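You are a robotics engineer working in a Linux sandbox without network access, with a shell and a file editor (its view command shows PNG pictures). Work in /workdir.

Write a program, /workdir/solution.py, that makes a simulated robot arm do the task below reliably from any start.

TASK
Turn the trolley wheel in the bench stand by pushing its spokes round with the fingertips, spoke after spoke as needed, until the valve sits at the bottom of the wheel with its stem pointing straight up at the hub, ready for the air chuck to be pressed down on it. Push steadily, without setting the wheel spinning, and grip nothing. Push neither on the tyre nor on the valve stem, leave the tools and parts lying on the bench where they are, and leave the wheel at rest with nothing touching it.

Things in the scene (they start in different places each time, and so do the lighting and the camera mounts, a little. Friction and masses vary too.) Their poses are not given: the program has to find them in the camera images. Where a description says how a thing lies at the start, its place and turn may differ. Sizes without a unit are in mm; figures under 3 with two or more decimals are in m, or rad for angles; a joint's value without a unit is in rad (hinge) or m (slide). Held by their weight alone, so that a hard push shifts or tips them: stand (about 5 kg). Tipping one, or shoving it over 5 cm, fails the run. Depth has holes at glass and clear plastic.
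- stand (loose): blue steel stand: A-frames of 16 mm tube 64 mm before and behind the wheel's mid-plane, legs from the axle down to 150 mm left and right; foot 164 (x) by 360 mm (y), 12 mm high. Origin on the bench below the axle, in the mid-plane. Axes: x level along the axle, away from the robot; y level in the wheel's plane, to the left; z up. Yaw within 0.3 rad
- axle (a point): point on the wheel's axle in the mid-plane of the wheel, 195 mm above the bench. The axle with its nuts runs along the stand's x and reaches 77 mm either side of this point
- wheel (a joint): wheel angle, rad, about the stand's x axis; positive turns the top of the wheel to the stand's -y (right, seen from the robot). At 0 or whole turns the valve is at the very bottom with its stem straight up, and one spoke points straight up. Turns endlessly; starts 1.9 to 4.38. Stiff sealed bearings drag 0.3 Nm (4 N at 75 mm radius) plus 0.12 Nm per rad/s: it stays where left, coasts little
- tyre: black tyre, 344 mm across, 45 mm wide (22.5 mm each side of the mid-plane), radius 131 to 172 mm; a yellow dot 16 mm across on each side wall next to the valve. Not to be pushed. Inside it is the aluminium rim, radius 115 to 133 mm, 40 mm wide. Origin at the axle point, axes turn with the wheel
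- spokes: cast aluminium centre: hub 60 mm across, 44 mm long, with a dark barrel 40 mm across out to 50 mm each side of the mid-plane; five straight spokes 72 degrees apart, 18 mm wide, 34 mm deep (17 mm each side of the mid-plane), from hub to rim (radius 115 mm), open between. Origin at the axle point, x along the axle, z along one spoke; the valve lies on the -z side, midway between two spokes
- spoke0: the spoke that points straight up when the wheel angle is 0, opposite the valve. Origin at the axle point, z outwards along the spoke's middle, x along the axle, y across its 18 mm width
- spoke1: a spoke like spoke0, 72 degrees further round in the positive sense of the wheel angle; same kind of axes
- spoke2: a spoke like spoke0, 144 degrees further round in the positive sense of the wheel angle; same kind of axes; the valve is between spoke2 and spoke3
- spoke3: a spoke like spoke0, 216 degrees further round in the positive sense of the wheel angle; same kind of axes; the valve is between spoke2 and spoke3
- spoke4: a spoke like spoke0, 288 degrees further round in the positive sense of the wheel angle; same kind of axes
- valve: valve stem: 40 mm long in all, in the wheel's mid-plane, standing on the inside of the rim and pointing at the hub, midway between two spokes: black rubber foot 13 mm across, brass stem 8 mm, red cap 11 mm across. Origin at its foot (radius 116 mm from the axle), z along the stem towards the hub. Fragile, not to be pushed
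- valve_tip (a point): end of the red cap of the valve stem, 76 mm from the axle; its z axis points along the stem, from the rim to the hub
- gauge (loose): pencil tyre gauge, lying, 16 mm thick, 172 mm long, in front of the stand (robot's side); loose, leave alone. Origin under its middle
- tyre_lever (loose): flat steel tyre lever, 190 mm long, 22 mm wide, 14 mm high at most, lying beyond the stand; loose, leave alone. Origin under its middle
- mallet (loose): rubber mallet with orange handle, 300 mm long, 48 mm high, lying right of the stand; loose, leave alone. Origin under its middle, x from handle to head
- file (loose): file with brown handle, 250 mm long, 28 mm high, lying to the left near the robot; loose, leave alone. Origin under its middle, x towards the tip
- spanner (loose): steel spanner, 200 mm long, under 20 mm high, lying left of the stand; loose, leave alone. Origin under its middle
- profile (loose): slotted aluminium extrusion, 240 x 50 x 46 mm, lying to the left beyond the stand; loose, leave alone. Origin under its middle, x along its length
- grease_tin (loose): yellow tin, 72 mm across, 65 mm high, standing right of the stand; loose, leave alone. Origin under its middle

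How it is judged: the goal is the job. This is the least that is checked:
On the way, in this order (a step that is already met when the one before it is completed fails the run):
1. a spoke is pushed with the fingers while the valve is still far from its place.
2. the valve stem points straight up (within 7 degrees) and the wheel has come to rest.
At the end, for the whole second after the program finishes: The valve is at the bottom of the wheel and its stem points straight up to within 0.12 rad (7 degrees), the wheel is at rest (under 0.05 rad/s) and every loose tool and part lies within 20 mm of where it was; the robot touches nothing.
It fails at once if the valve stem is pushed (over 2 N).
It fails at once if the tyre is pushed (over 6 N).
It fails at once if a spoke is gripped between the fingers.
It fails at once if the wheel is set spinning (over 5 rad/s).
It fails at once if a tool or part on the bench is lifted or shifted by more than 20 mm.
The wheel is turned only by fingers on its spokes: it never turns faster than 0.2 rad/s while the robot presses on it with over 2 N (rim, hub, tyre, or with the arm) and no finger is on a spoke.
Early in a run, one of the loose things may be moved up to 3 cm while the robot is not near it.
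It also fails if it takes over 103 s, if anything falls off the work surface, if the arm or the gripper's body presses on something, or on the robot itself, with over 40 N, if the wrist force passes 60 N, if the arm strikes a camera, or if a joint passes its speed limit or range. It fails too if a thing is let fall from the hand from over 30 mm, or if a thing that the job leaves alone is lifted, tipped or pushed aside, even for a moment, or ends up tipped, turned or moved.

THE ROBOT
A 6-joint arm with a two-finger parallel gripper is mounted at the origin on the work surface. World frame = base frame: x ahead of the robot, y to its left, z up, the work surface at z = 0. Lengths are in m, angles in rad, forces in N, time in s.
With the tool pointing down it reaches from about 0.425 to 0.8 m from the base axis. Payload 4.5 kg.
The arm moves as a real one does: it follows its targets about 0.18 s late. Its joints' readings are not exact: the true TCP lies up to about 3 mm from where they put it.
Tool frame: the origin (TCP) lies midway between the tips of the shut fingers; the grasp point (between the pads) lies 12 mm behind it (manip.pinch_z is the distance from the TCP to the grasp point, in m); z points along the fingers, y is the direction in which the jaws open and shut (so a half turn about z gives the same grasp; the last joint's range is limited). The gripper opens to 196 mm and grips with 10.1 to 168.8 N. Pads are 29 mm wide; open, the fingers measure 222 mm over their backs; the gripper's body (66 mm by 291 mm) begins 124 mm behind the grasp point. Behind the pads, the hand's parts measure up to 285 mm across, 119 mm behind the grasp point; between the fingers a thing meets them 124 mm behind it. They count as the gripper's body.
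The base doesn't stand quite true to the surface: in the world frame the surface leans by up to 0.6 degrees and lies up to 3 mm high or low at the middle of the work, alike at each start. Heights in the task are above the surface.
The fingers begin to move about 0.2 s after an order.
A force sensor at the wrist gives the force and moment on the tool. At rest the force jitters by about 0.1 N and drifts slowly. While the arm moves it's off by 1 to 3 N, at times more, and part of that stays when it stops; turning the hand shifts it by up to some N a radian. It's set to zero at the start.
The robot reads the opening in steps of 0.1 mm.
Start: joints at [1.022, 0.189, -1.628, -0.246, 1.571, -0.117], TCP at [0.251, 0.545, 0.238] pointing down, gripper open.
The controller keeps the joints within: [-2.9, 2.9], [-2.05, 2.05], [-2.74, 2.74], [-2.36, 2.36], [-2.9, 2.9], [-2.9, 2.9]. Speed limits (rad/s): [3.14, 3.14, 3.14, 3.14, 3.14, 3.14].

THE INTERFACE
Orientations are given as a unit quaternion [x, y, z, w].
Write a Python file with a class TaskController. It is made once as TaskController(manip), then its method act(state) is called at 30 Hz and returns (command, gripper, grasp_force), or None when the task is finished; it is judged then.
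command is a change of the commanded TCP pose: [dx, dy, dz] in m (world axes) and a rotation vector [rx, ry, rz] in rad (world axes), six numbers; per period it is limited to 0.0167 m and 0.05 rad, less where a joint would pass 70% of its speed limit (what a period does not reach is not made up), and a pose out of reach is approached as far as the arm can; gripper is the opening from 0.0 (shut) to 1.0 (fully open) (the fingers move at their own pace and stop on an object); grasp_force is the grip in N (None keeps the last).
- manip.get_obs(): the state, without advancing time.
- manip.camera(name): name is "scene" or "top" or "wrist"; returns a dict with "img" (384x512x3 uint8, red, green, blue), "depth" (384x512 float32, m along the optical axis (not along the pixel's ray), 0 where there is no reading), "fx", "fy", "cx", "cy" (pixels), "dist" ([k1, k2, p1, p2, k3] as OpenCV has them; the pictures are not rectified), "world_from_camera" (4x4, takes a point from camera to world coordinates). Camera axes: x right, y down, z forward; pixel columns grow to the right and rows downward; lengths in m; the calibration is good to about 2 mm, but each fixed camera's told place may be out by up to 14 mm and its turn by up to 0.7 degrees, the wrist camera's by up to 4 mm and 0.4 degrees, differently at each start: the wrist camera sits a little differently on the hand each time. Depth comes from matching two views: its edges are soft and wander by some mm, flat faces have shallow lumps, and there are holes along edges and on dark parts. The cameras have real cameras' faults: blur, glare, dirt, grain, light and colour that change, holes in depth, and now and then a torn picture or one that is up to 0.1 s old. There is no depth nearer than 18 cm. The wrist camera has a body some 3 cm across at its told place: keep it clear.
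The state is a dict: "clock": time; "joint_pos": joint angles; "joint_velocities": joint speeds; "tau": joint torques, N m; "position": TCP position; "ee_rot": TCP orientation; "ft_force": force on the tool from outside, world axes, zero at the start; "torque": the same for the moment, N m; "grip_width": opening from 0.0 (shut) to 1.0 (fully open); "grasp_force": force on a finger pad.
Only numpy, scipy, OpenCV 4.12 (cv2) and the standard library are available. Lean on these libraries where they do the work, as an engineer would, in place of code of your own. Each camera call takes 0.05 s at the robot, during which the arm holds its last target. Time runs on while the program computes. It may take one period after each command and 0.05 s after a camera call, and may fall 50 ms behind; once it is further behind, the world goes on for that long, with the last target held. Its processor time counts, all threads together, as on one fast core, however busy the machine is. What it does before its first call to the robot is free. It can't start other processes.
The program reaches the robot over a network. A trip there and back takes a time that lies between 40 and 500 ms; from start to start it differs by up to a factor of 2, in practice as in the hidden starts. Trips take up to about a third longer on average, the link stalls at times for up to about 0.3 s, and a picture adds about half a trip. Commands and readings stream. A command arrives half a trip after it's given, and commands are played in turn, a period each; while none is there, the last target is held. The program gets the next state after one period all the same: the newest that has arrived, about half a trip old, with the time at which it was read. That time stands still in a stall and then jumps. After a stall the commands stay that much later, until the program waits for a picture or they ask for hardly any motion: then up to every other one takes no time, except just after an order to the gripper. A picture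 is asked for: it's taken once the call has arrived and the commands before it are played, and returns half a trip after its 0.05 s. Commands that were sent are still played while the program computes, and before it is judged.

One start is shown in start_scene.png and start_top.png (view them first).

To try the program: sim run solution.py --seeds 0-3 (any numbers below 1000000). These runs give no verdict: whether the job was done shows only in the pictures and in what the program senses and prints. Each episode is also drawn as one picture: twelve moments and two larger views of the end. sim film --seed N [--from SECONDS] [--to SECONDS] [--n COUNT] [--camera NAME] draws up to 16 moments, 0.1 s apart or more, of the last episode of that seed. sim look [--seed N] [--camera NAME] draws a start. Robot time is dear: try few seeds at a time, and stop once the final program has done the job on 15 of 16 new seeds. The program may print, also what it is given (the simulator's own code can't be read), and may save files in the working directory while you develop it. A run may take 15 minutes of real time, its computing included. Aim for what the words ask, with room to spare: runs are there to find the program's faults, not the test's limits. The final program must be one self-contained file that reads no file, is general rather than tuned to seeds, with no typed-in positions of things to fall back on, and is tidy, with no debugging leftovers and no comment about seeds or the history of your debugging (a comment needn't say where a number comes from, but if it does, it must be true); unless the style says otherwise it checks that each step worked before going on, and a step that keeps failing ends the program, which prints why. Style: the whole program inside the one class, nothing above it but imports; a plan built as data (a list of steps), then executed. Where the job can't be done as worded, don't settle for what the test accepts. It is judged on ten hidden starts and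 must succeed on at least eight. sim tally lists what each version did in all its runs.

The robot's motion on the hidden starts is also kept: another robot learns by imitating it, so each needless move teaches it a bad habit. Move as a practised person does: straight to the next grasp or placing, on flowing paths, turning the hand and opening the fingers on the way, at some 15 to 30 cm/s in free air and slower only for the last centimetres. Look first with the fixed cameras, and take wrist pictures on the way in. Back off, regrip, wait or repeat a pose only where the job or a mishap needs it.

View /workdir/start_scene.png

View /workdir/start_top.png

```bash
cd /workdir; ls -la; sim --help; sim run --help; sim look --help; sim film --help; nproc; python -V; python -c "import matplotlib; print(matplotlib.__version__)"
```

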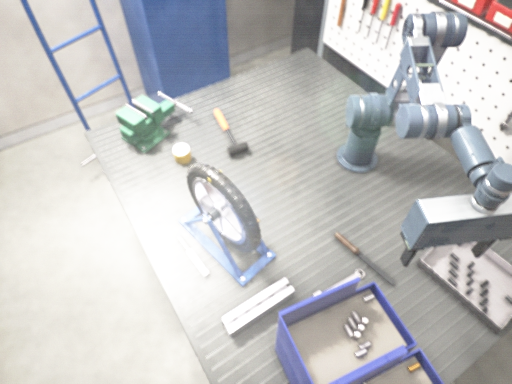

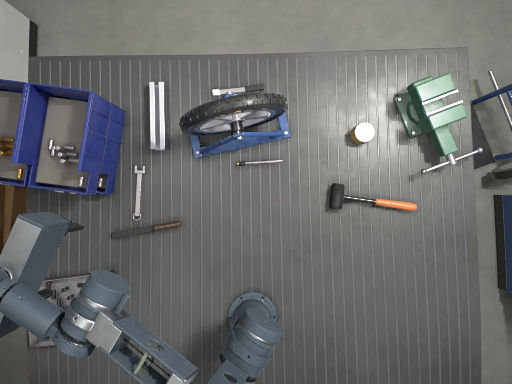

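```text
total 500
drwxr-xr-x  3 agent agent   4096 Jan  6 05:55 .
drwxr-xr-x 23 root  root    4096 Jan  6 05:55 ..
drwxr-xr-x  2 agent agent   4096 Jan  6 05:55 pics
-rw-r--r--  1 agent agent 283850 Jan  1  1970 start_scene.png
-rw-r--r--  1 agent agent 210550 Jan  1  1970 start_top.png
usage: sim [-h] {run,look,film,tally} ...

positional arguments:
  {run,look,film,tally}

options:
  -h, --help            show this help message and exit
usage: sim run [-h] [--seeds SEEDS] [--film] program

positional arguments:
  program

options:
  -h, --help     show this help message and exit
  --seeds SEEDS
  --film
usage: sim look [-h] [--seed SEED] [--camera CAMERA]

options:
  -h, --help       show this help message and exit
  --seed SEED
  --camera CAMERA
usage: sim film [-h] [--seed SEED] [--from START] [--to STOP] [--n N]
                [--camera CAMERA]

options:
  -h, --help       show this help message and exit
  --seed SEED
  --from START
  --to STOP
  --n N
  --camera CAMERA
4
Python 3.13.15
Traceback (most recent call last):
  File "<string>", line 1, in <module>
    import matplotlib; print(matplotlib.__version__)
    ^^^^^^^^^^^^^^^^^
ModuleNotFoundError: No module named 'matplotlib'
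```

```bash
cd /workdir; mkdir -p d; cat > probe.py <<'E'
import numpy as np, pickle, time, os
class TaskController:
    def __init__(s, manip):
        s.m=manip
        print([a for a in dir(manip) if not a.startswith('_')], manip.pinch_z)
    def act(s, st):
        o={'st':st}
        for c in ('scene','top','wrist'):
            o[c]=s.m.camera(c); print(c, s.m.get_obs()['clock'])
        pickle.dump(o,open('d/p_%d.pkl'%(time.time()*1000),'wb'))
        np.set_printoptions(precision=4,suppress=True)
        print(st)
        for c in ('scene','top','wrist'):
            print({k:v for k,v in o[c].items() if k not in('img','depth')})
        return None
E
sim run probe.py --seeds 0-5 | head -150; ls d pics
```

```text
seed 0: ran (2.29 s)
  peaks (forces smoothed over 0.04 s; joint_speed as a share of its limit): {'wrist_N': 0.03, 'joint_speed': 0.0}
  printed:
    ['MotionError', 'camera', 'get_obs', 'pinch_z'] 0.0115
    scene 0.2417
    top 0.5667
    wrist 0.9
    {'clock': 0.0, 'joint_pos': array([ 1.022 ,  0.1893, -1.628 , -0.2456,  1.5708, -0.117 ]), 'joint_velocities': array([ 0.0003, -0.0001, -0.0005, -0.0004, -0.0006, -0.0002]), 'tau': array([  0.2346, -37.478 ,  31.349 ,  -8.2458,  -0.0066,   0.025 ]), 'position': array([0.251 , 0.5448, 0.2381]), 'ee_rot': array([ 0.8422,  0.5392, -0.0004,  0.0002]), 'ft_force': array([0., 0., 0.]), 'torque': array([-0.    , -0.0004,  0.0003]), 'grasp_force': 0.0, 'grip_width': 0.9998727735368957}
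    {'fx': 379.12, 'fy': 379.12, 'cx': 252.14000000000001, 'cy': 172.94, 'dist': array([ 0.16, -0.22,  0.  ,  0.  ,  0.  ]), 'world_from_camera': array([[-0.8393,  0.4223, -0.3423,  0.9767],
           [ 0.5435,  0.6627, -0.5151,  0.6967],
           [ 0.0093, -0.6184, -0.7858,  1.2746],
           [ 0.    ,  0.    ,  0.    ,  1.    ]])}
    {'fx': 382.64000000000004, 'fy': 382.64000000000004, 'cx': 258.7, 'cy': 170.06, 'dist': array([ 0.16, -0.22,  0.  ,  0.  ,  0.  ]), 'world_from_camera': array([[-0.013 , -0.9978,  0.0643,  0.4514],
           [-0.9999,  0.013 , -0.001 , -0.0366],
           [ 0.0001, -0.0643, -0.9979,  1.3848],
           [ 0.    ,  0.    ,  0.    ,  1.    ]])}
    {'fx': 312.49600000000004, 'fy': 311.656, 'cx': 249.044, 'cy': 191.284, 'dist': array([-0.0535,  0.0602,  0.0003,  0.0004, -0.0199]), 'world_from_camera': array([[ 0.9082, -0.4076, -0.0952,  0.3047],
           [-0.4185, -0.8844, -0.2064,  0.6106],
           [-0.0001,  0.2273, -0.9738,  0.4834],
           [ 0.    ,  0.    ,  0.    ,  1.    ]])}
seed 1: ran (2.45 s)
  peaks (forces smoothed over 0.04 s; joint_speed as a share of its limit): {'wrist_N': 0.03, 'joint_speed': 0.0}
  printed:
    ['MotionError', 'camera', 'get_obs', 'pinch_z'] 0.0115
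    scene 0.275
    top 0.6583
    wrist 1.0417
    {'clock': 0.0, 'joint_pos': array([ 1.022 ,  0.1893, -1.628 , -0.2456,  1.5708, -0.117 ]), 'joint_velocities': array([-0.0003,  0.0003, -0.0004, -0.    ,  0.0011,  0.0005]), 'tau': array([  0.2482, -37.5598,  31.3798,  -8.2366,   0.0623,   0.0582]), 'position': array([0.251 , 0.5448, 0.2381]), 'ee_rot': array([ 0.8422,  0.5392, -0.0004,  0.0002]), 'ft_force': array([0., 0., 0.]), 'torque': array([0.0051, 0.0034, 0.0019]), 'grasp_force': 0.0, 'grip_width': 0.9998727735368957}
    {'fx': 379.12, 'fy': 379.12, 'cx': 252.14000000000001, 'cy': 172.94, 'dist': array([ 0.16, -0.22,  0.  ,  0.  ,  0.  ]), 'world_from_camera': array([[-0.8302,  0.4378, -0.3452,  0.9832],
           [ 0.5575,  0.6538, -0.5116,  0.6776],
           [ 0.0017, -0.6171, -0.7869,  1.2286],
           [ 0.    ,  0.    ,  0.    ,  1.    ]])}
    {'fx': 382.64000000000004, 'fy': 382.64000000000004, 'cx': 258.7, 'cy': 170.06, 'dist': array([ 0.16, -0.22,  0.  ,  0.  ,  0.  ]), 'world_from_camera': array([[-0.0198, -0.997 ,  0.0745,  0.4239],
           [-0.9998,  0.0204,  0.0074, -0.0231],
           [-0.0089, -0.0744, -0.9972,  1.3993],
           [ 0.    ,  0.    ,  0.    ,  1.    ]])}
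    {'fx': 312.49600000000004, 'fy': 311.656, 'cx': 249.044, 'cy': 191.284, 'dist': array([-0.0535,  0.0602,  0.0003,  0.0004, -0.0199]), 'world_from_camera': array([[ 0.9082, -0.4076, -0.0952,  0.3047],
           [-0.4185, -0.8844, -0.2064,  0.6106],
           [-0.0001,  0.2273, -0.9738,  0.4834],
           [ 0.    ,  0.    ,  0.    ,  1.    ]])}
seed 2: ran (2.42 s)
  peaks (forces smoothed over 0.04 s; joint_speed as a share of its limit): {'wrist_N': 0.03, 'joint_speed': 0.0}
  printed:
    ['MotionError', 'camera', 'get_obs', 'pinch_z'] 0.0115
    scene 0.2583
    top 0.6333
    wrist 1.0167
    {'clock': 0.0, 'joint_pos': array([ 1.022 ,  0.1893, -1.628 , -0.2456,  1.5708, -0.117 ]), 'joint_velocities': array([-0.0004, -0.0002,  0.0008,  0.0003,  0.0006, -0.0008]), 'tau': array([  0.2349, -37.6148,  31.3465,  -8.2471,  -0.001 ,  -0.0449]), 'position': array([0.251 , 0.5448, 0.2381]), 'ee_rot': array([ 0.8422,  0.5392, -0.0004,  0.0002]), 'ft_force': array([0., 0., 0.]), 'torque': array([-0.0001,  0.0007,  0.0006]), 'grasp_force': 0.0, 'grip_width': 0.9998727735368957}
    {'fx': 379.12, 'fy': 379.12, 'cx': 252.14000000000001, 'cy': 172.94, 'dist': array([ 0.16, -0.22,  0.  ,  0.  ,  0.  ]), 'world_from_camera': array([[-0.8307,  0.4426, -0.3376,  0.9936],
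           [ 0.5565,  0.642 , -0.5275,  0.7093],
           [-0.0167, -0.6261, -0.7796,  1.2526],
           [ 0.    ,  0.    ,  0.    ,  1.    ]])}
    {'fx': 382.64000000000004, 'fy': 382.64000000000004, 'cx': 258.7, 'cy': 170.06, 'dist': array([ 0.16, -0.22,  0.  ,  0.  ,  0.  ]), 'world_from_camera': array([[ 0.0132, -0.9972,  0.0737,  0.4423],
           [-0.9997, -0.0147, -0.0203, -0.0099],
           [ 0.0213, -0.0735, -0.9971,  1.4137],
           [ 0.    ,  0.    ,  0.    ,  1.    ]])}
    {'fx': 312.49600000000004, 'fy': 311.656, 'cx': 249.044, 'cy': 191.284, 'dist': array([-0.0535,  0.0602,  0.0003,  0.0004, -0.0199]), 'world_from_camera': array([[ 0.9082, -0.4076, -0.0952,  0.3047],
           [-0.4185, -0.8844, -0.2064,  0.6106],
           [-0.0001,  0.2273, -0.9738,  0.4834],
           [ 0.    ,  0.    ,  0.    ,  1.    ]])}
seed 3: ran (2.51 s)
  peaks (forces smoothed over 0.04 s; joint_speed as a share of its limit): {'wrist_N': 0.03, 'joint_speed': 0.0}
  printed:
    ['MotionError', 'camera', 'get_obs', 'pinch_z'] 0.0115
    scene 0.2833
    top 0.6917
    wrist 1.0917
    {'clock': 0.0, 'joint_pos': array([ 1.022 ,  0.1893, -1.628 , -0.2456,  1.5708, -0.117 ]), 'joint_velocities': array([-0.0005,  0.0006,  0.0004,  0.0005, -0.    , -0.0006]), 'tau': array([  0.1827, -37.7072,  31.3325,  -8.1771,   0.0285,  -0.0089]), 'position': array([0.251 , 0.5448, 0.2381]), 'ee_rot': array([ 0.8422,  0.5392, -0.0004,  0.0002]), 'ft_force': array([0., 0., 0.]), 'torque': array([-0.004 ,  0.0006,  0.003 ]), 'grasp_force': 0.0, 'grip_width': 0.9998727735368957}
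    {'fx': 379.12, 'fy': 379.12, 'cx': 252.14000000000001, 'cy': 172.94, 'dist': array([ 0.16, -0.22,  0.  ,  0.  ,  0.  ]), 'world_from_camera': array([[-0.8351,  0.4353, -0.3363,  0.9954],
           [ 0.55  ,  0.6471, -0.528 ,  0.6956],
           [-0.0123, -0.6259, -0.7798,  1.2544],
           [ 0.    ,  0.    ,  0.    ,  1.    ]])}
    {'fx': 382.64000000000004, 'fy': 382.64000000000004, 'cx': 258.7, 'cy': 170.06, 'dist': array([ 0.16, -0.22,  0.  ,  0.  ,  0.  ]), 'world_from_camera': array([[ 0.0238, -0.9989,  0.0412,  0.4544],
           [-0.9997, -0.0235,  0.0062, -0.0262],
           [-0.0052, -0.0413, -0.9991,  1.413 ],
           [ 0.    ,  0.    ,  0.    ,  1.    ]])}
    {'fx': 312.49600000000004, 'fy': 311.656, 'cx': 249.044, 'cy': 191.284, 'dist': array([-0.0535,  0.0602,  0.0003,  0.0004, -0.0199]), 'world_from_camera': array([[ 0.9082, -0.4076, -0.0952,  0.3047],
           [-0.4185, -0.8844, -0.2064,  0.6106],
           [-0.0001,  0.2273, -0.9738,  0.4834],
           [ 0.    ,  0.    ,  0.    ,  1.    ]])}
seed 4: ran (2.58 s)
  peaks (forces smoothed over 0.04 s; joint_speed as a share of its limit): {'wrist_N': 0.03, 'joint_speed': 0.0}
  printed:
    ['MotionError', 'camera', 'get_obs', 'pinch_z'] 0.0115
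    scene 0.3
    top 0.7333
    wrist 1.15
    {'clock': 0.0, 'joint_pos': array([ 1.022 ,  0.1893, -1.628 , -0.2456,  1.5708, -0.117 ]), 'joint_velocities': array([-0.0002,  0.0004,  0.0001, -0.0004, -0.0003,  0.    ]), 'tau': array([  0.224 , -37.6632,  31.3322,  -8.2223,  -0.0568,  -0.0341]), 'position': array([0.251 , 0.5448, 0.2381]), 'ee_rot': array([ 0.8422,  0.5392, -0.0004,  0.0002]), 'ft_force': array([0., 0., 0.]), 'torque': array([ 0.0007, -0.0013,  0.0062]), 'grasp_force': 0.0, 'grip_width': 0.9998727735368957}
    {'fx': 379.12, 'fy': 379.12, 'cx': 252.14000000000001, 'cy': 172.94, 'dist': array([ 0.16, -0.22,  0.  ,  0.  ,  0.  ]), 'world_from_camera': array([[-0.8226,  0.4417, -0.3581,  0.9921],
           [ 0.5686,  0.6329, -0.5255,  0.7183],
           [-0.0054, -0.6359, -0.7717,  1.2609],
           [ 0.    ,  0.    ,  0.    ,  1.    ]])}
    {'fx': 382.64000000000004, 'fy': 382.64000000000004, 'cx': 258.7, 'cy': 170.06, 'dist': array([ 0.16, -0.22,  0.  ,  0.  ,  0.  ]), 'world_from_camera': array([[ 0.0069, -0.997 ,  0.0777,  0.4266],
           [-0.9998, -0.0055,  0.0173, -0.0373],
           [-0.0168, -0.0778, -0.9968,  1.3992],
           [ 0.    ,  0.    ,  0.    ,  1.    ]])}
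    {'fx': 312.49600000000004, 'fy': 311.656, 'cx': 249.044, 'cy': 191.284, 'dist': array([-0.0535,  0.0602,  0.0003,  0.0004, -0.0199]), 'world_from_camera': array([[ 0.9082, -0.4076, -0.0952,  0.3047],
           [-0.4185, -0.8844, -0.2064,  0.6106],
           [-0.0001,  0.2273, -0.9738,  0.4834],
           [ 0.    ,  0.    ,  0.    ,  1.    ]])}
seed 5: ran (2.16 s)
  peaks (forces smoothed over 0.04 s; joint_speed as a share of its limit): {'wrist_N': 0.03, 'joint_speed': 0.0}
  printed:
    ['MotionError', 'camera', 'get_obs', 'pinch_z'] 0.0115
    scene 0.2083
    top 0.4833
    wrist 0.7833
    {'clock': 0.0, 'joint_pos': array([ 1.022 ,  0.1893, -1.628 , -0.2456,  1.5708, -0.117 ]), 'joint_velocities': array([ 0.0001,  0.0011, -0.0001, -0.0008,  0.0004, -0.0002]), 'tau': array([  0.2302, -37.7776,  31.2697,  -8.1936,  -0.0735,   0.0291]), 'position': array([0.251 , 0.5448, 0.2381]), 'ee_rot': array([ 0.8422,  0.5392, -0.0004,  0.0002]), 'ft_force': array([0., 0., 0.]), 'torque': array([-0.006 , -0.0021, -0.0005]), 'grasp_force': 0.0, 'grip_width': 0.9998727735368957}
    {'fx': 379.12, 'fy': 379.12, 'cx': 252.14000000000001, 'cy': 172.94, 'dist': array([ 0.16, -0.22,  0.  ,  0.  ,  0.  ]), 'world_from_camera': array([[-0.8582,  0.3925, -0.3309,  0.9869],
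           [ 0.5132,  0.6715, -0.5346,  0.6895],
           [ 0.0123, -0.6286, -0.7777,  1.2572],
           [ 0.    ,  0.    ,  0.    ,  1.    ]])}
    {'fx': 382.64000000000004, 'fy': 382.64000000000004, 'cx': 258.7, 'cy': 170.06, 'dist': array([ 0.16, -0.22,  0.  ,  0.  ,  0.  ]), 'world_from_camera': array([[-0.0217, -0.9979,  0.0613,  0.4381],
           [-0.9996,  0.0207, -0.0168, -0.0138],
           [ 0.0155, -0.0616, -0.998 ,  1.3893],
           [ 0.    ,  0.    ,  0.    ,  1.    ]])}
    {'fx': 312.49600000000004, 'fy': 311.656, 'cx': 249.044, 'cy': 191.284, 'dist': array([-0.0535,  0.0602,  0.0003,  0.0004, -0.0199]), 'world_from_camera': array([[ 0.9082, -0.4076, -0.0952,  0.3047],
           [-0.4185, -0.8844, -0.2064,  0.6106],
           [-0.0001,  0.2273, -0.9738,  0.4834],
           [ 0.    ,  0.    ,  0.    ,  1.    ]])}
6 run
d:
p_1799214962369.pkl
p_1799214963187.pkl
p_1799214963267.pkl
p_1799214963409.pkl
p_1799214974323.pkl
p_1799214976348.pkl

pics:
```

```bash
cd /workdir; cat > v.py <<'E'
import pickle,glob,cv2,numpy as np
fs=sorted(glob.glob('d/p_*.pkl'))
rows=[]
def proj(c,p):
    T=np.linalg.inv(c['world_from_camera']);q=T[:3,:3]@p+T[:3,3]
    return int(c['fx']*q[0]/q[2]+c['cx']),int(c['fy']*q[1]/q[2]+c['cy'])
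for f in fs:
    o=pickle.load(open(f,'rb'));r=[]
    for n in('scene','top'):
        c=o[n];u,v=proj(c,np.array([.68,0,.19]))
        im=c['img'][max(v-80,0):v+80,u-90:u+90,::-1];d=c['depth'][max(v-80,0):v+80,u-90:u+90]
        dd=cv2.applyColorMap(np.clip((d-1)/.6*255,0,255).astype('u1'),cv2.COLORMAP_JET);dd[d==0]=0
        r+=[cv2.resize(x,(450,400),interpolation=cv2.INTER_CUBIC) for x in (im,dd)]
    rows.append(np.hstack(r))
cv2.imwrite('a.png',np.vstack(rows[:3]));cv2.imwrite('b.png',np.vstack(rows[3:]))
cv2.imwrite('w.png',o['wrist']['img'][...,::-1])
E
python v.py
```

View /workdir/a.png

View /workdir/b.png

View /workdir/w.png

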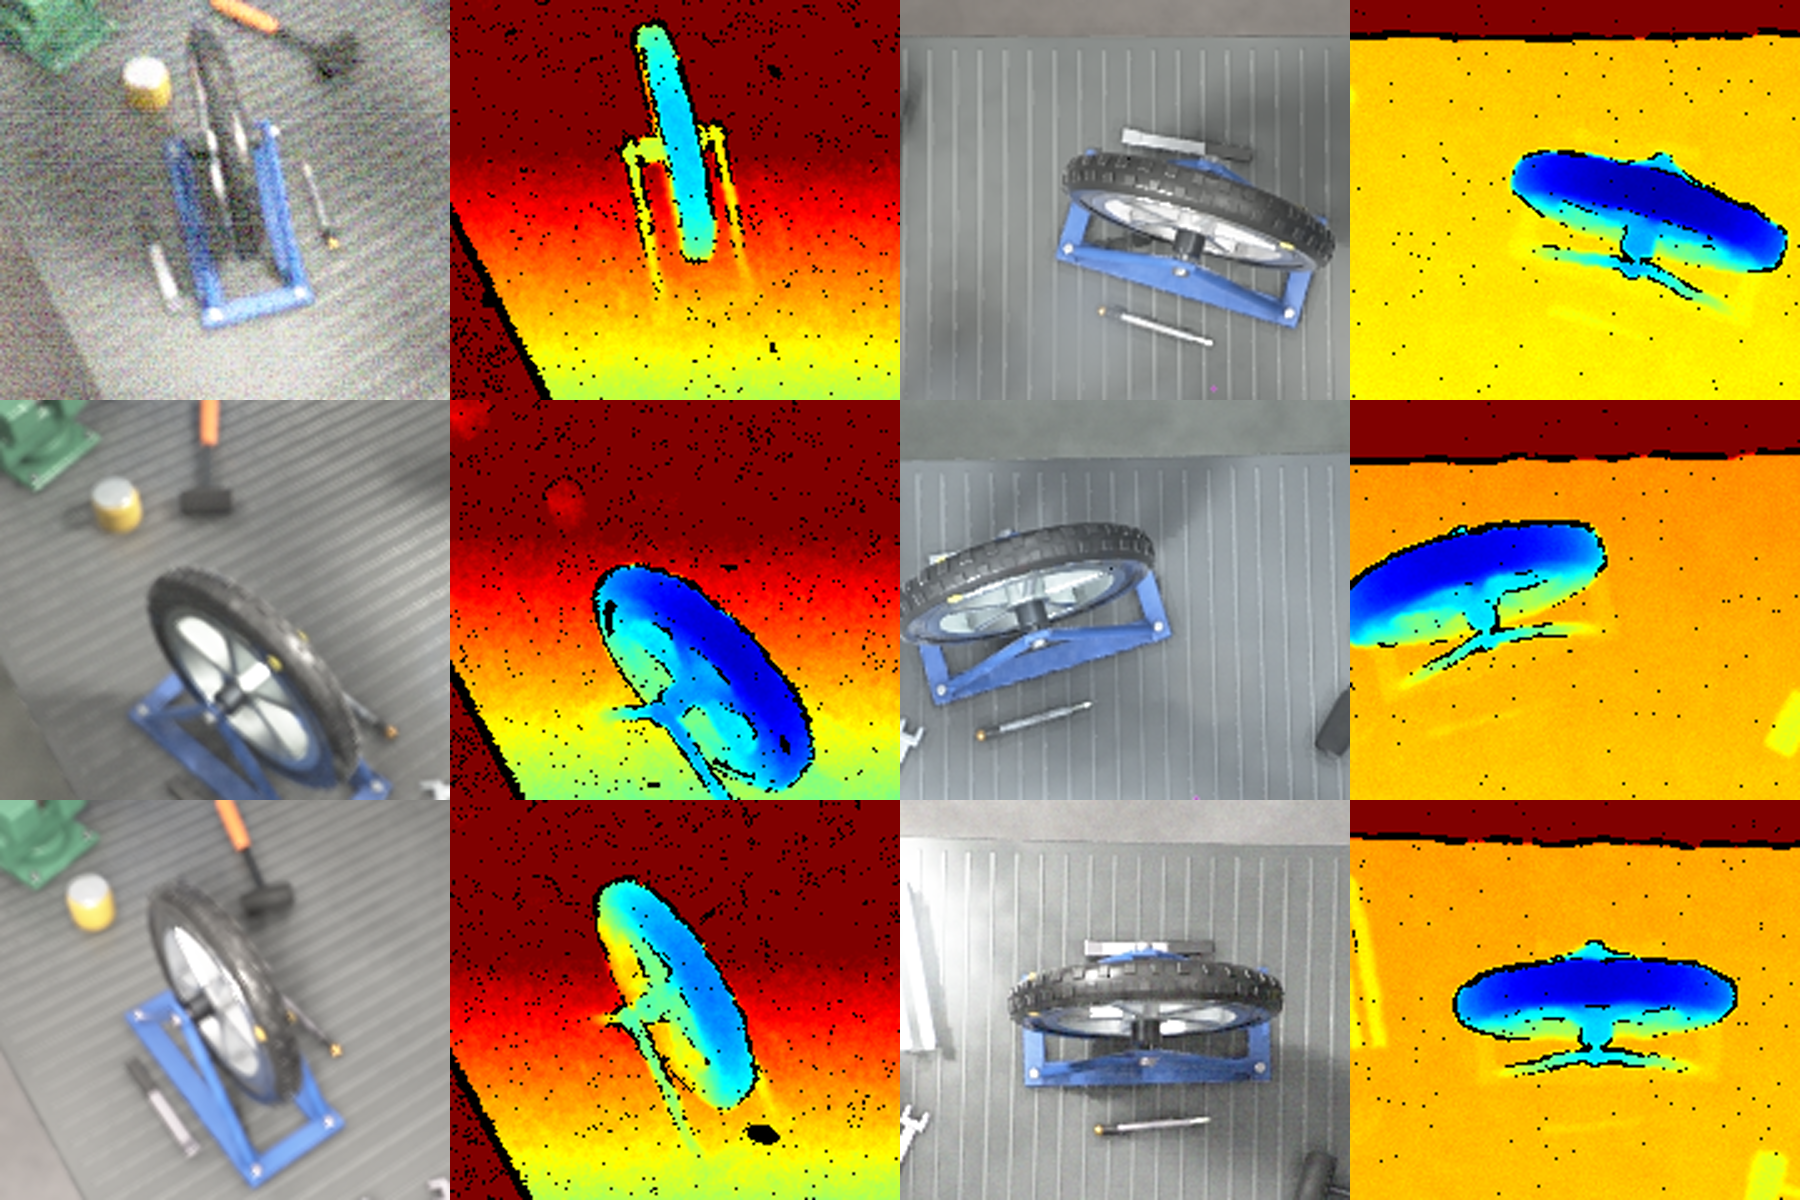

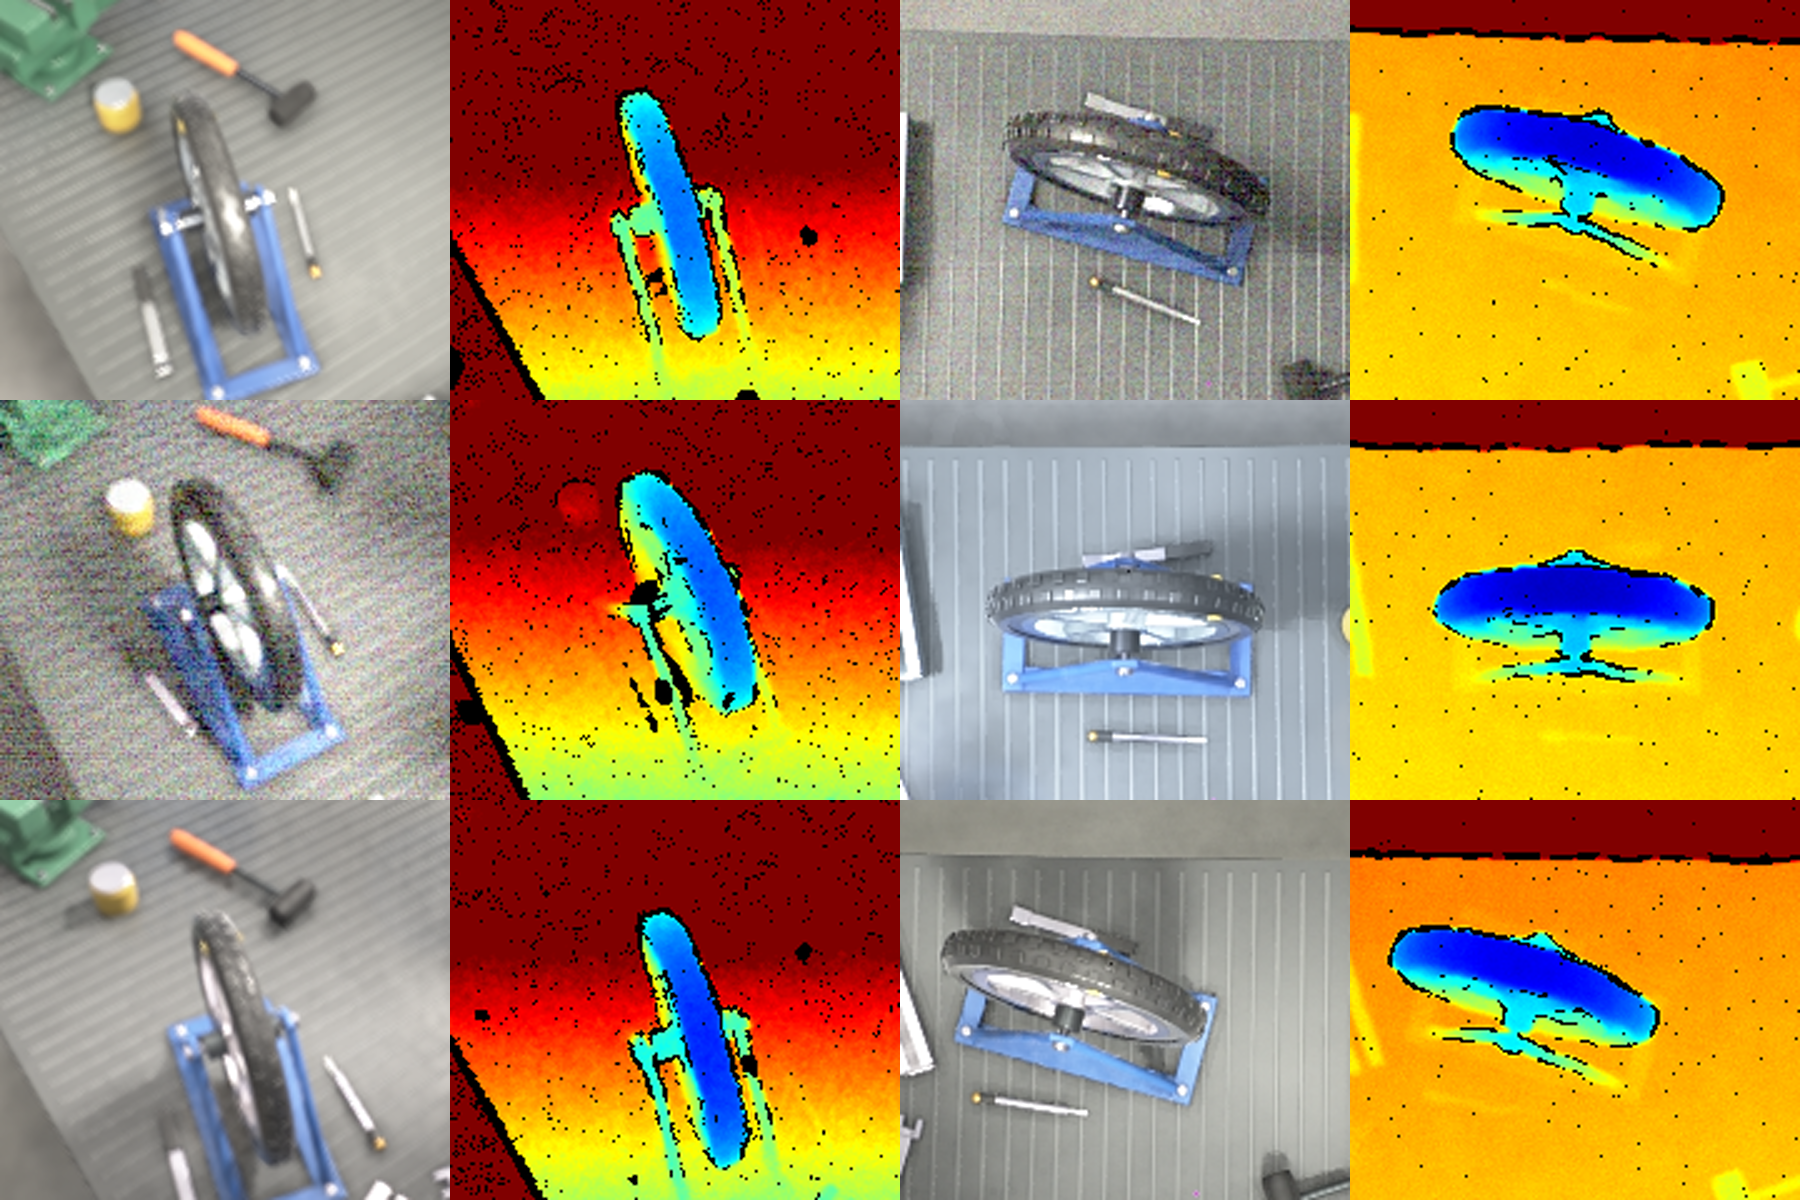

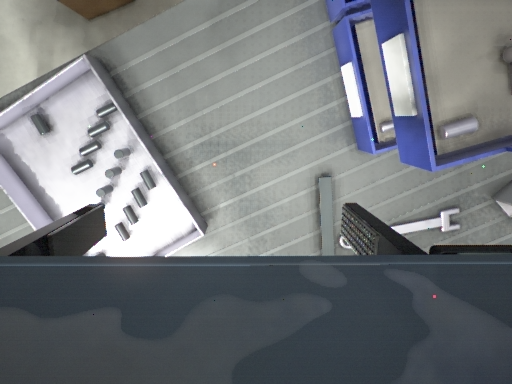

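```bash
cd /workdir; cat > c.py <<'E'
import numpy as np, cv2
from scipy.spatial.transform import Rotation as R
from scipy.optimize import least_squares
np.set_printoptions(precision=4,suppress=True,linewidth=160)
def cloud(c):
    K=np.array([[c['fx'],0,c['cx']],[0,c['fy'],c['cy']],[0,0,1]])
    v,u=np.mgrid[:384,:512]
    n=cv2.undistortPoints(np.dstack([u,v]).reshape(-1,1,2).astype('f4'),K,c['dist']).reshape(384,512,2)
    d=c['depth'];P=np.dstack([n*d[...,None],d]);T=c['world_from_camera']
    return P@T[:3,:3].T+T[:3,3], d>0
def coarse(c):
    P,ok=cloud(c)
    m=ok&(P[...,2]>.26)&(P[...,2]<.40)&(P[...,0]>.45)&(P[...,0]<1)&(abs(P[...,1])<.4)
    n,l,s,_=cv2.connectedComponentsWithStats(m.astype('u1'))
    p=P[l==1+np.argmax(s[1:,4])]
    (x,y),(w,h),a=cv2.minAreaRect(p[:,:2].astype('f4'))
    e=np.linalg.eigh(np.cov(p[:,:2].T))[1][:,0];e*=np.sign(e[0])
    return np.array([x,y,.195]),np.arctan2(e[1],e[0]),(w,h,p[:,2].max(),len(p))
E
python -c "
from c import *
import pickle,glob
for f in sorted(glob.glob('d/p_*')):
    o=pickle.load(open(f,'rb'));print(coarse(o['top']),coarse(o['scene'])[:2])
"
cat > probe2.py <<E
$(cat c.py)
import pickle,time
class TaskController:
    def __init__(s,m): s.m=m; s.g=s.run(); s.log=[]; s.pics=[]
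    def act(s,st):
        s.st=st; s.log.append(st); return next(s.g,None)
    def go(s,p,r,T):
        p0,r0=s.p,s.r; w=(r*r0.inv()).as_rotvec(); n=int(T*30)
        u=np.linspace(0,1,n+1);u=u*u*(3-2*u)
        for d in np.diff(u): yield np.r_[(p-p0)*d,w*d],0.,20
        s.p,s.r=p,r
        for i in range(15): yield np.zeros(6),0.,20
        print(s.st['clock'],s.st['joint_pos'],s.st['position']-p,(R.from_quat(s.st['ee_rot'])*r.inv()).as_rotvec(),s.st['ft_force'])
        s.pics.append((s.st,s.m.camera('wrist'),s.m.camera('scene'),s.m.camera('top')))
    def run(s):
        s.p=s.st['position'];s.r=R.from_quat(s.st['ee_rot'])
        top=s.m.camera('top')
        c,yaw,_=coarse(top);Z=R.from_euler('z',yaw);print(c,yaw)
        def rot(t): return Z*R.from_euler('y',-np.radians(90-t))*R.from_euler('x',np.pi)
        try:
            for p,t,T in(([-.15,0,.12],45,3.5),([-.13,0,.06],35,1.5),([-.10,0,.08],25,1.5),([-.10,.08,0.02],30,1.5),([-.10,-.08,0.02],30,1.5),([-.06,0,.09],30,1.5)):
                yield from s.go(c+Z.apply(p),rot(t),T)
                pickle.dump((top,s.log,s.pics),open('d/q_%.3f.pkl'%yaw,'wb'))
        finally: pass
E
sim run probe2.py --seeds 1; ls pics d
```

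```text
(array([ 0.6691, -0.0916,  0.195 ]), np.float64(-0.29740239608382557), (0.31760308146476746, 0.0674327090382576, np.float64(0.37226866147555526), 1801)) (array([ 0.6362, -0.0805,  0.195 ]), np.float64(-0.2825040122933363))
(array([0.7049, 0.1333, 0.195 ]), np.float64(0.2675622489593584), (0.059334300458431244, 0.3059937357902527, np.float64(0.36549532822190756), 1802)) (array([0.6997, 0.1129, 0.195 ]), np.float64(0.2898087654626816))
(array([ 0.6858, -0.0239,  0.195 ]), np.float64(0.05185472277742923), (0.06752761453390121, 0.319782555103302, np.float64(0.375274338049546), 1771)) (array([ 0.6672, -0.0068,  0.195 ]), np.float64(0.08981757059554699))
(array([ 0.7198, -0.0144,  0.195 ]), np.float64(-0.24539723072688363), (0.32108208537101746, 0.06456649303436279, np.float64(0.38040113406732234), 1799)) (array([0.6928, 0.0077, 0.195 ]), np.float64(-0.22041125212243237))
(array([0.6713, 0.0035, 0.195 ]), np.float64(-0.04488421770724024), (0.30779728293418884, 0.06104075908660889, np.float64(0.3618972941990046), 1728)) (array([0.6629, 0.0103, 0.195 ]), np.float64(0.016734697820571062))
(array([0.6982, 0.0647, 0.195 ]), np.float64(-0.2552693387291361), (0.3020879030227661, 0.05677372217178345, np.float64(0.35715912916733505), 1615)) (array([0.6966, 0.0839, 0.195 ]), np.float64(-0.22529489045133397))
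seed 1: ran (22.68 s)
  peaks (forces smoothed over 0.04 s; joint_speed as a share of its limit): {'wrist_N': 15.26, 'joint_speed': 0.29}
  printed:
    [0.7097 0.1342 0.195 ] 0.2699418669284126
    4.275 [-0.1022 -0.0086 -2.5238 -1.6948  1.8309 -0.2697] [-0.0002  0.0004  0.0003] [-0.0003 -0.0004  0.0004] [-6.2406 -1.3971 -3.1358]
    7.4417 [-0.1221  0.4676 -2.5686 -2.3563  1.8887 -0.2427] [ 0.0088 -0.0018  0.0192] [-0.0042  0.0292  0.0055] [-6.7059 -1.5796 -3.4045]
    10.6083 [-0.1255  0.4975 -2.4153 -2.3572  1.9298 -0.2053] [ 0.0244 -0.005   0.0494] [-0.0141  0.0793  0.0161] [-6.2158 -1.338  -4.3509]
    13.7833 [ 0.0907  0.5646 -2.4183 -2.3573  1.7365 -0.1056] [ 0.0288 -0.0053  0.0572] [-0.0151  0.0916  0.0171] [-6.3785 -1.4975 -3.8107]
    16.95 [-0.2864  0.5384 -2.3578 -2.1936  2.0351 -0.3493] [ 0.0286 -0.0045  0.057 ] [-0.0151  0.0918  0.0173] [-6.5001 -1.7309 -3.583 ]
    20.1167 [-0.0753  0.3686 -2.2422 -1.9514  1.8652 -0.2065] [ 0.0281 -0.0069  0.0516] [-0.0166  0.1022  0.013 ] [-13.0288  -5.5424 -16.7473]
seed 1 drawn, picture: /workdir/pics/film_7_1.png
1 run
d:
p_1799214962369.pkl
p_1799214963187.pkl
p_1799214963267.pkl
p_1799214963409.pkl
p_1799214974323.pkl
p_1799214976348.pkl
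q_0.270.pkl

pics:
film_7_1.png
```

View /workdir/pics/film_7_1.png

```bash
cd /workdir; cat > v2.py <<'E'
import pickle,glob,cv2,numpy as np
top,log,pics=pickle.load(open('d/q_0.270.pkl','rb'))
ims=[p[1]['img'][...,::-1] for p in pics]
ds=[]
for p in pics[:3]:
    d=p[1]['depth'];dd=cv2.applyColorMap(np.clip((d-.15)/.5*255,0,255).astype('u1'),cv2.COLORMAP_JET);dd[d==0]=0;ds.append(dd)
cv2.imwrite('a.png',np.vstack([np.hstack(ims[:3]),np.hstack(ds),np.hstack(ims[3:])]))
for l in log[::8]: print(round(l['clock'],2),l['ft_force'].round(1),l['grip_width'])
E
python v2.py
```

View /workdir/a.png

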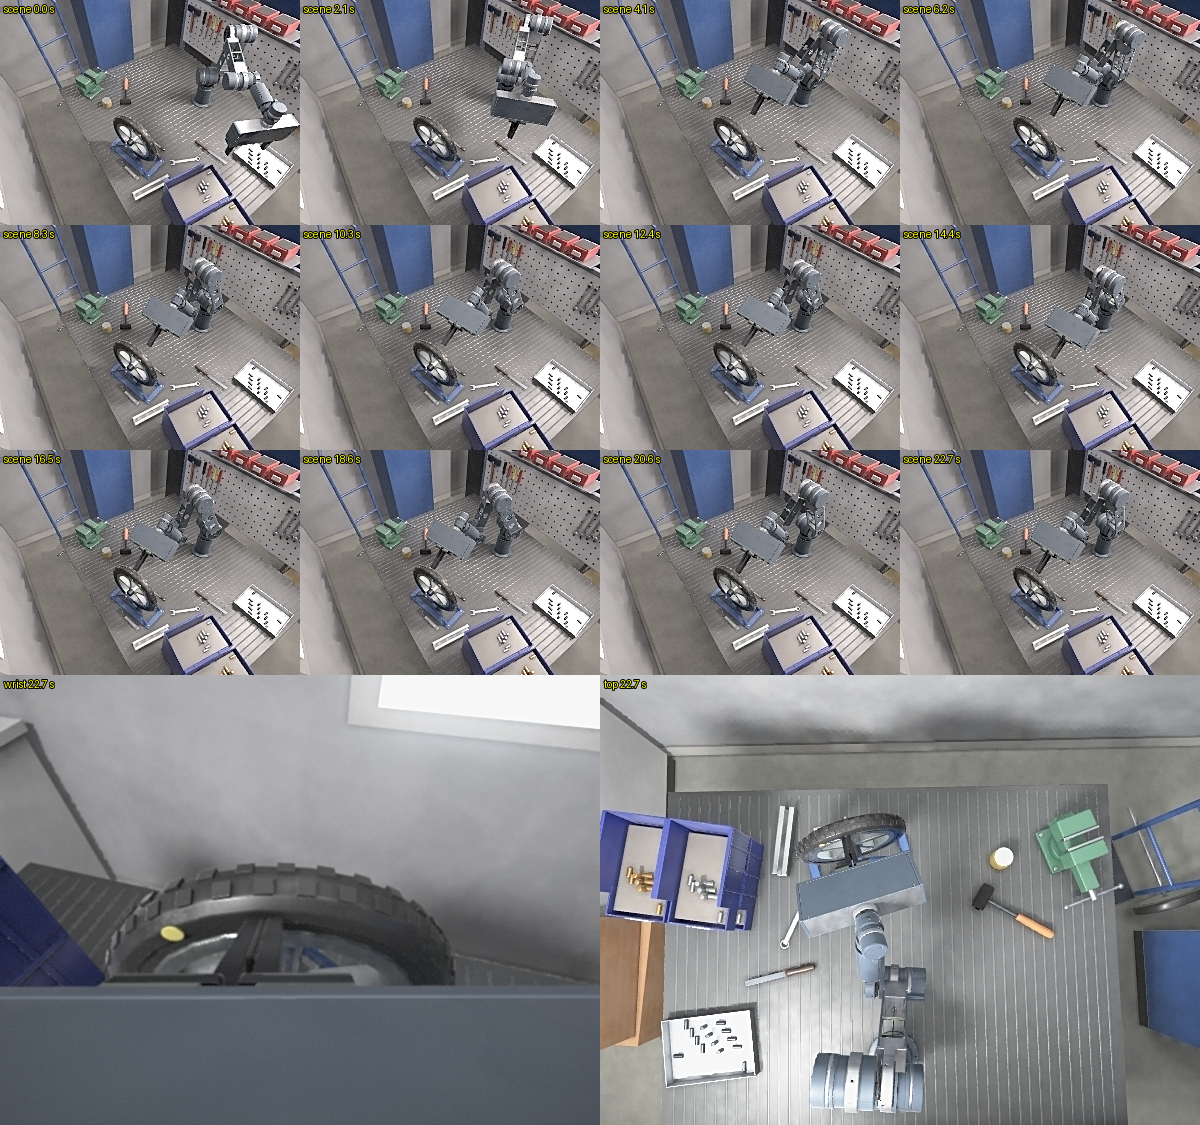

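```text
0.0 [0. 0. 0.] 0.9998727735368957
0.54 [ 0.1  0.2 -0.1] 0.9998727735368957
0.81 [-0.2  0.6  0.1] 0.9216539440203562
1.07 [-1.1  0.9  0.3] 0.6257506361323155
1.34 [-0.   0.1  0.7] 0.3239440203562341
1.6 [-2.1  1.4 -1.5] 0.036157760814249366
1.88 [-1.6  0.2  1.4] 0.0022137404580152673
2.14 [-2.2  1.  -0.9] 0.0022137404580152673
2.41 [-2.9 -2.5 -0. ] 0.0022137404580152673
2.67 [-3.8 -1.4  0.6] 0.0022137404580152673
2.94 [-5.5 -2.6 -0.8] 0.0022137404580152673
3.21 [-4.  -2.3 -4.2] 0.0022137404580152673
3.48 [-5.3 -1.8 -2.6] 0.0022137404580152673
3.74 [-5.  -1.7 -2.6] 0.0022137404580152673
4.01 [-6.5 -1.3 -3.6] 0.0022137404580152673
4.28 [-6.2 -1.4 -3.1] 0.0022137404580152673
5.71 [-6.5 -1.3 -3.1] 0.0022137404580152673
5.97 [-7.1 -1.5 -2.7] 0.0022137404580152673
6.24 [-6.5 -0.9 -2.3] 0.0022137404580152673
6.51 [-6.1 -1.8 -3.2] 0.0022137404580152673
6.78 [-6.4 -1.2 -3.8] 0.0022137404580152673
7.03 [-6.1 -1.5 -3.7] 0.0022137404580152673
7.31 [-6.5 -1.6 -3.4] 0.0022137404580152673
8.74 [-6.5 -1.5 -3.5] 0.0022137404580152673
9.01 [-6.9 -1.5 -3.9] 0.0022137404580152673
9.28 [-6.6 -1.2 -3.8] 0.0022137404580152673
9.54 [-6.5 -1.2 -3.8] 0.0022137404580152673
9.81 [-5.8 -2.1 -3.1] 0.0022137404580152673
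10.07 [-5.7 -1.5 -4. ] 0.0022137404580152673
10.34 [-5.7 -1.9 -4. ] 0.0022137404580152673
10.61 [-6.2 -1.3 -4.4] 0.0022137404580152673
12.05 [-6.4 -1.5 -4.3] 0.0022137404580152673
12.31 [-6.1 -1.9 -4.2] 0.0022137404580152673
12.58 [-5.9 -1.4 -4.1] 0.0022137404580152673
12.84 [-6.  -1.3 -3.5] 0.0022137404580152673
13.12 [-6.3 -0.5 -3.3] 0.0022137404580152673
13.38 [-6.5 -0.7 -4.4] 0.0022137404580152673
13.65 [-6.  -1.3 -4. ] 0.0022137404580152673
15.08 [-6.3 -1.6 -3.8] 0.0022137404580152673
15.35 [-6.2 -1.2 -3.7] 0.0022137404580152673
15.62 [-6.8 -1.1 -3.9] 0.0022137404580152673
15.88 [-6.7 -1.3 -3.9] 0.0022137404580152673
16.15 [-6.7 -1.2 -3.6] 0.0022137404580152673
16.42 [-6.7 -1.7 -4.2] 0.0022137404580152673
16.68 [-5.9 -2.2 -3.3] 0.0022137404580152673
16.95 [-6.5 -1.7 -3.6] 0.0022137404580152673
18.38 [-6.4 -1.1 -3.7] 0.0022137404580152673
18.64 [-6.3 -2.3 -3.8] 0.0022137404580152673
18.91 [-6.2 -2.4 -4.2] 0.0022137404580152673
19.18 [-7.4 -2.2 -4.1] 0.0022137404580152673
19.45 [-6.2 -2.1 -3.3] 0.0022137404580152673
19.72 [-6.8 -1.5 -3.2] 0.0022137404580152673
19.98 [-13.4  -5.4 -15.9] 0.0022137404580152673
```

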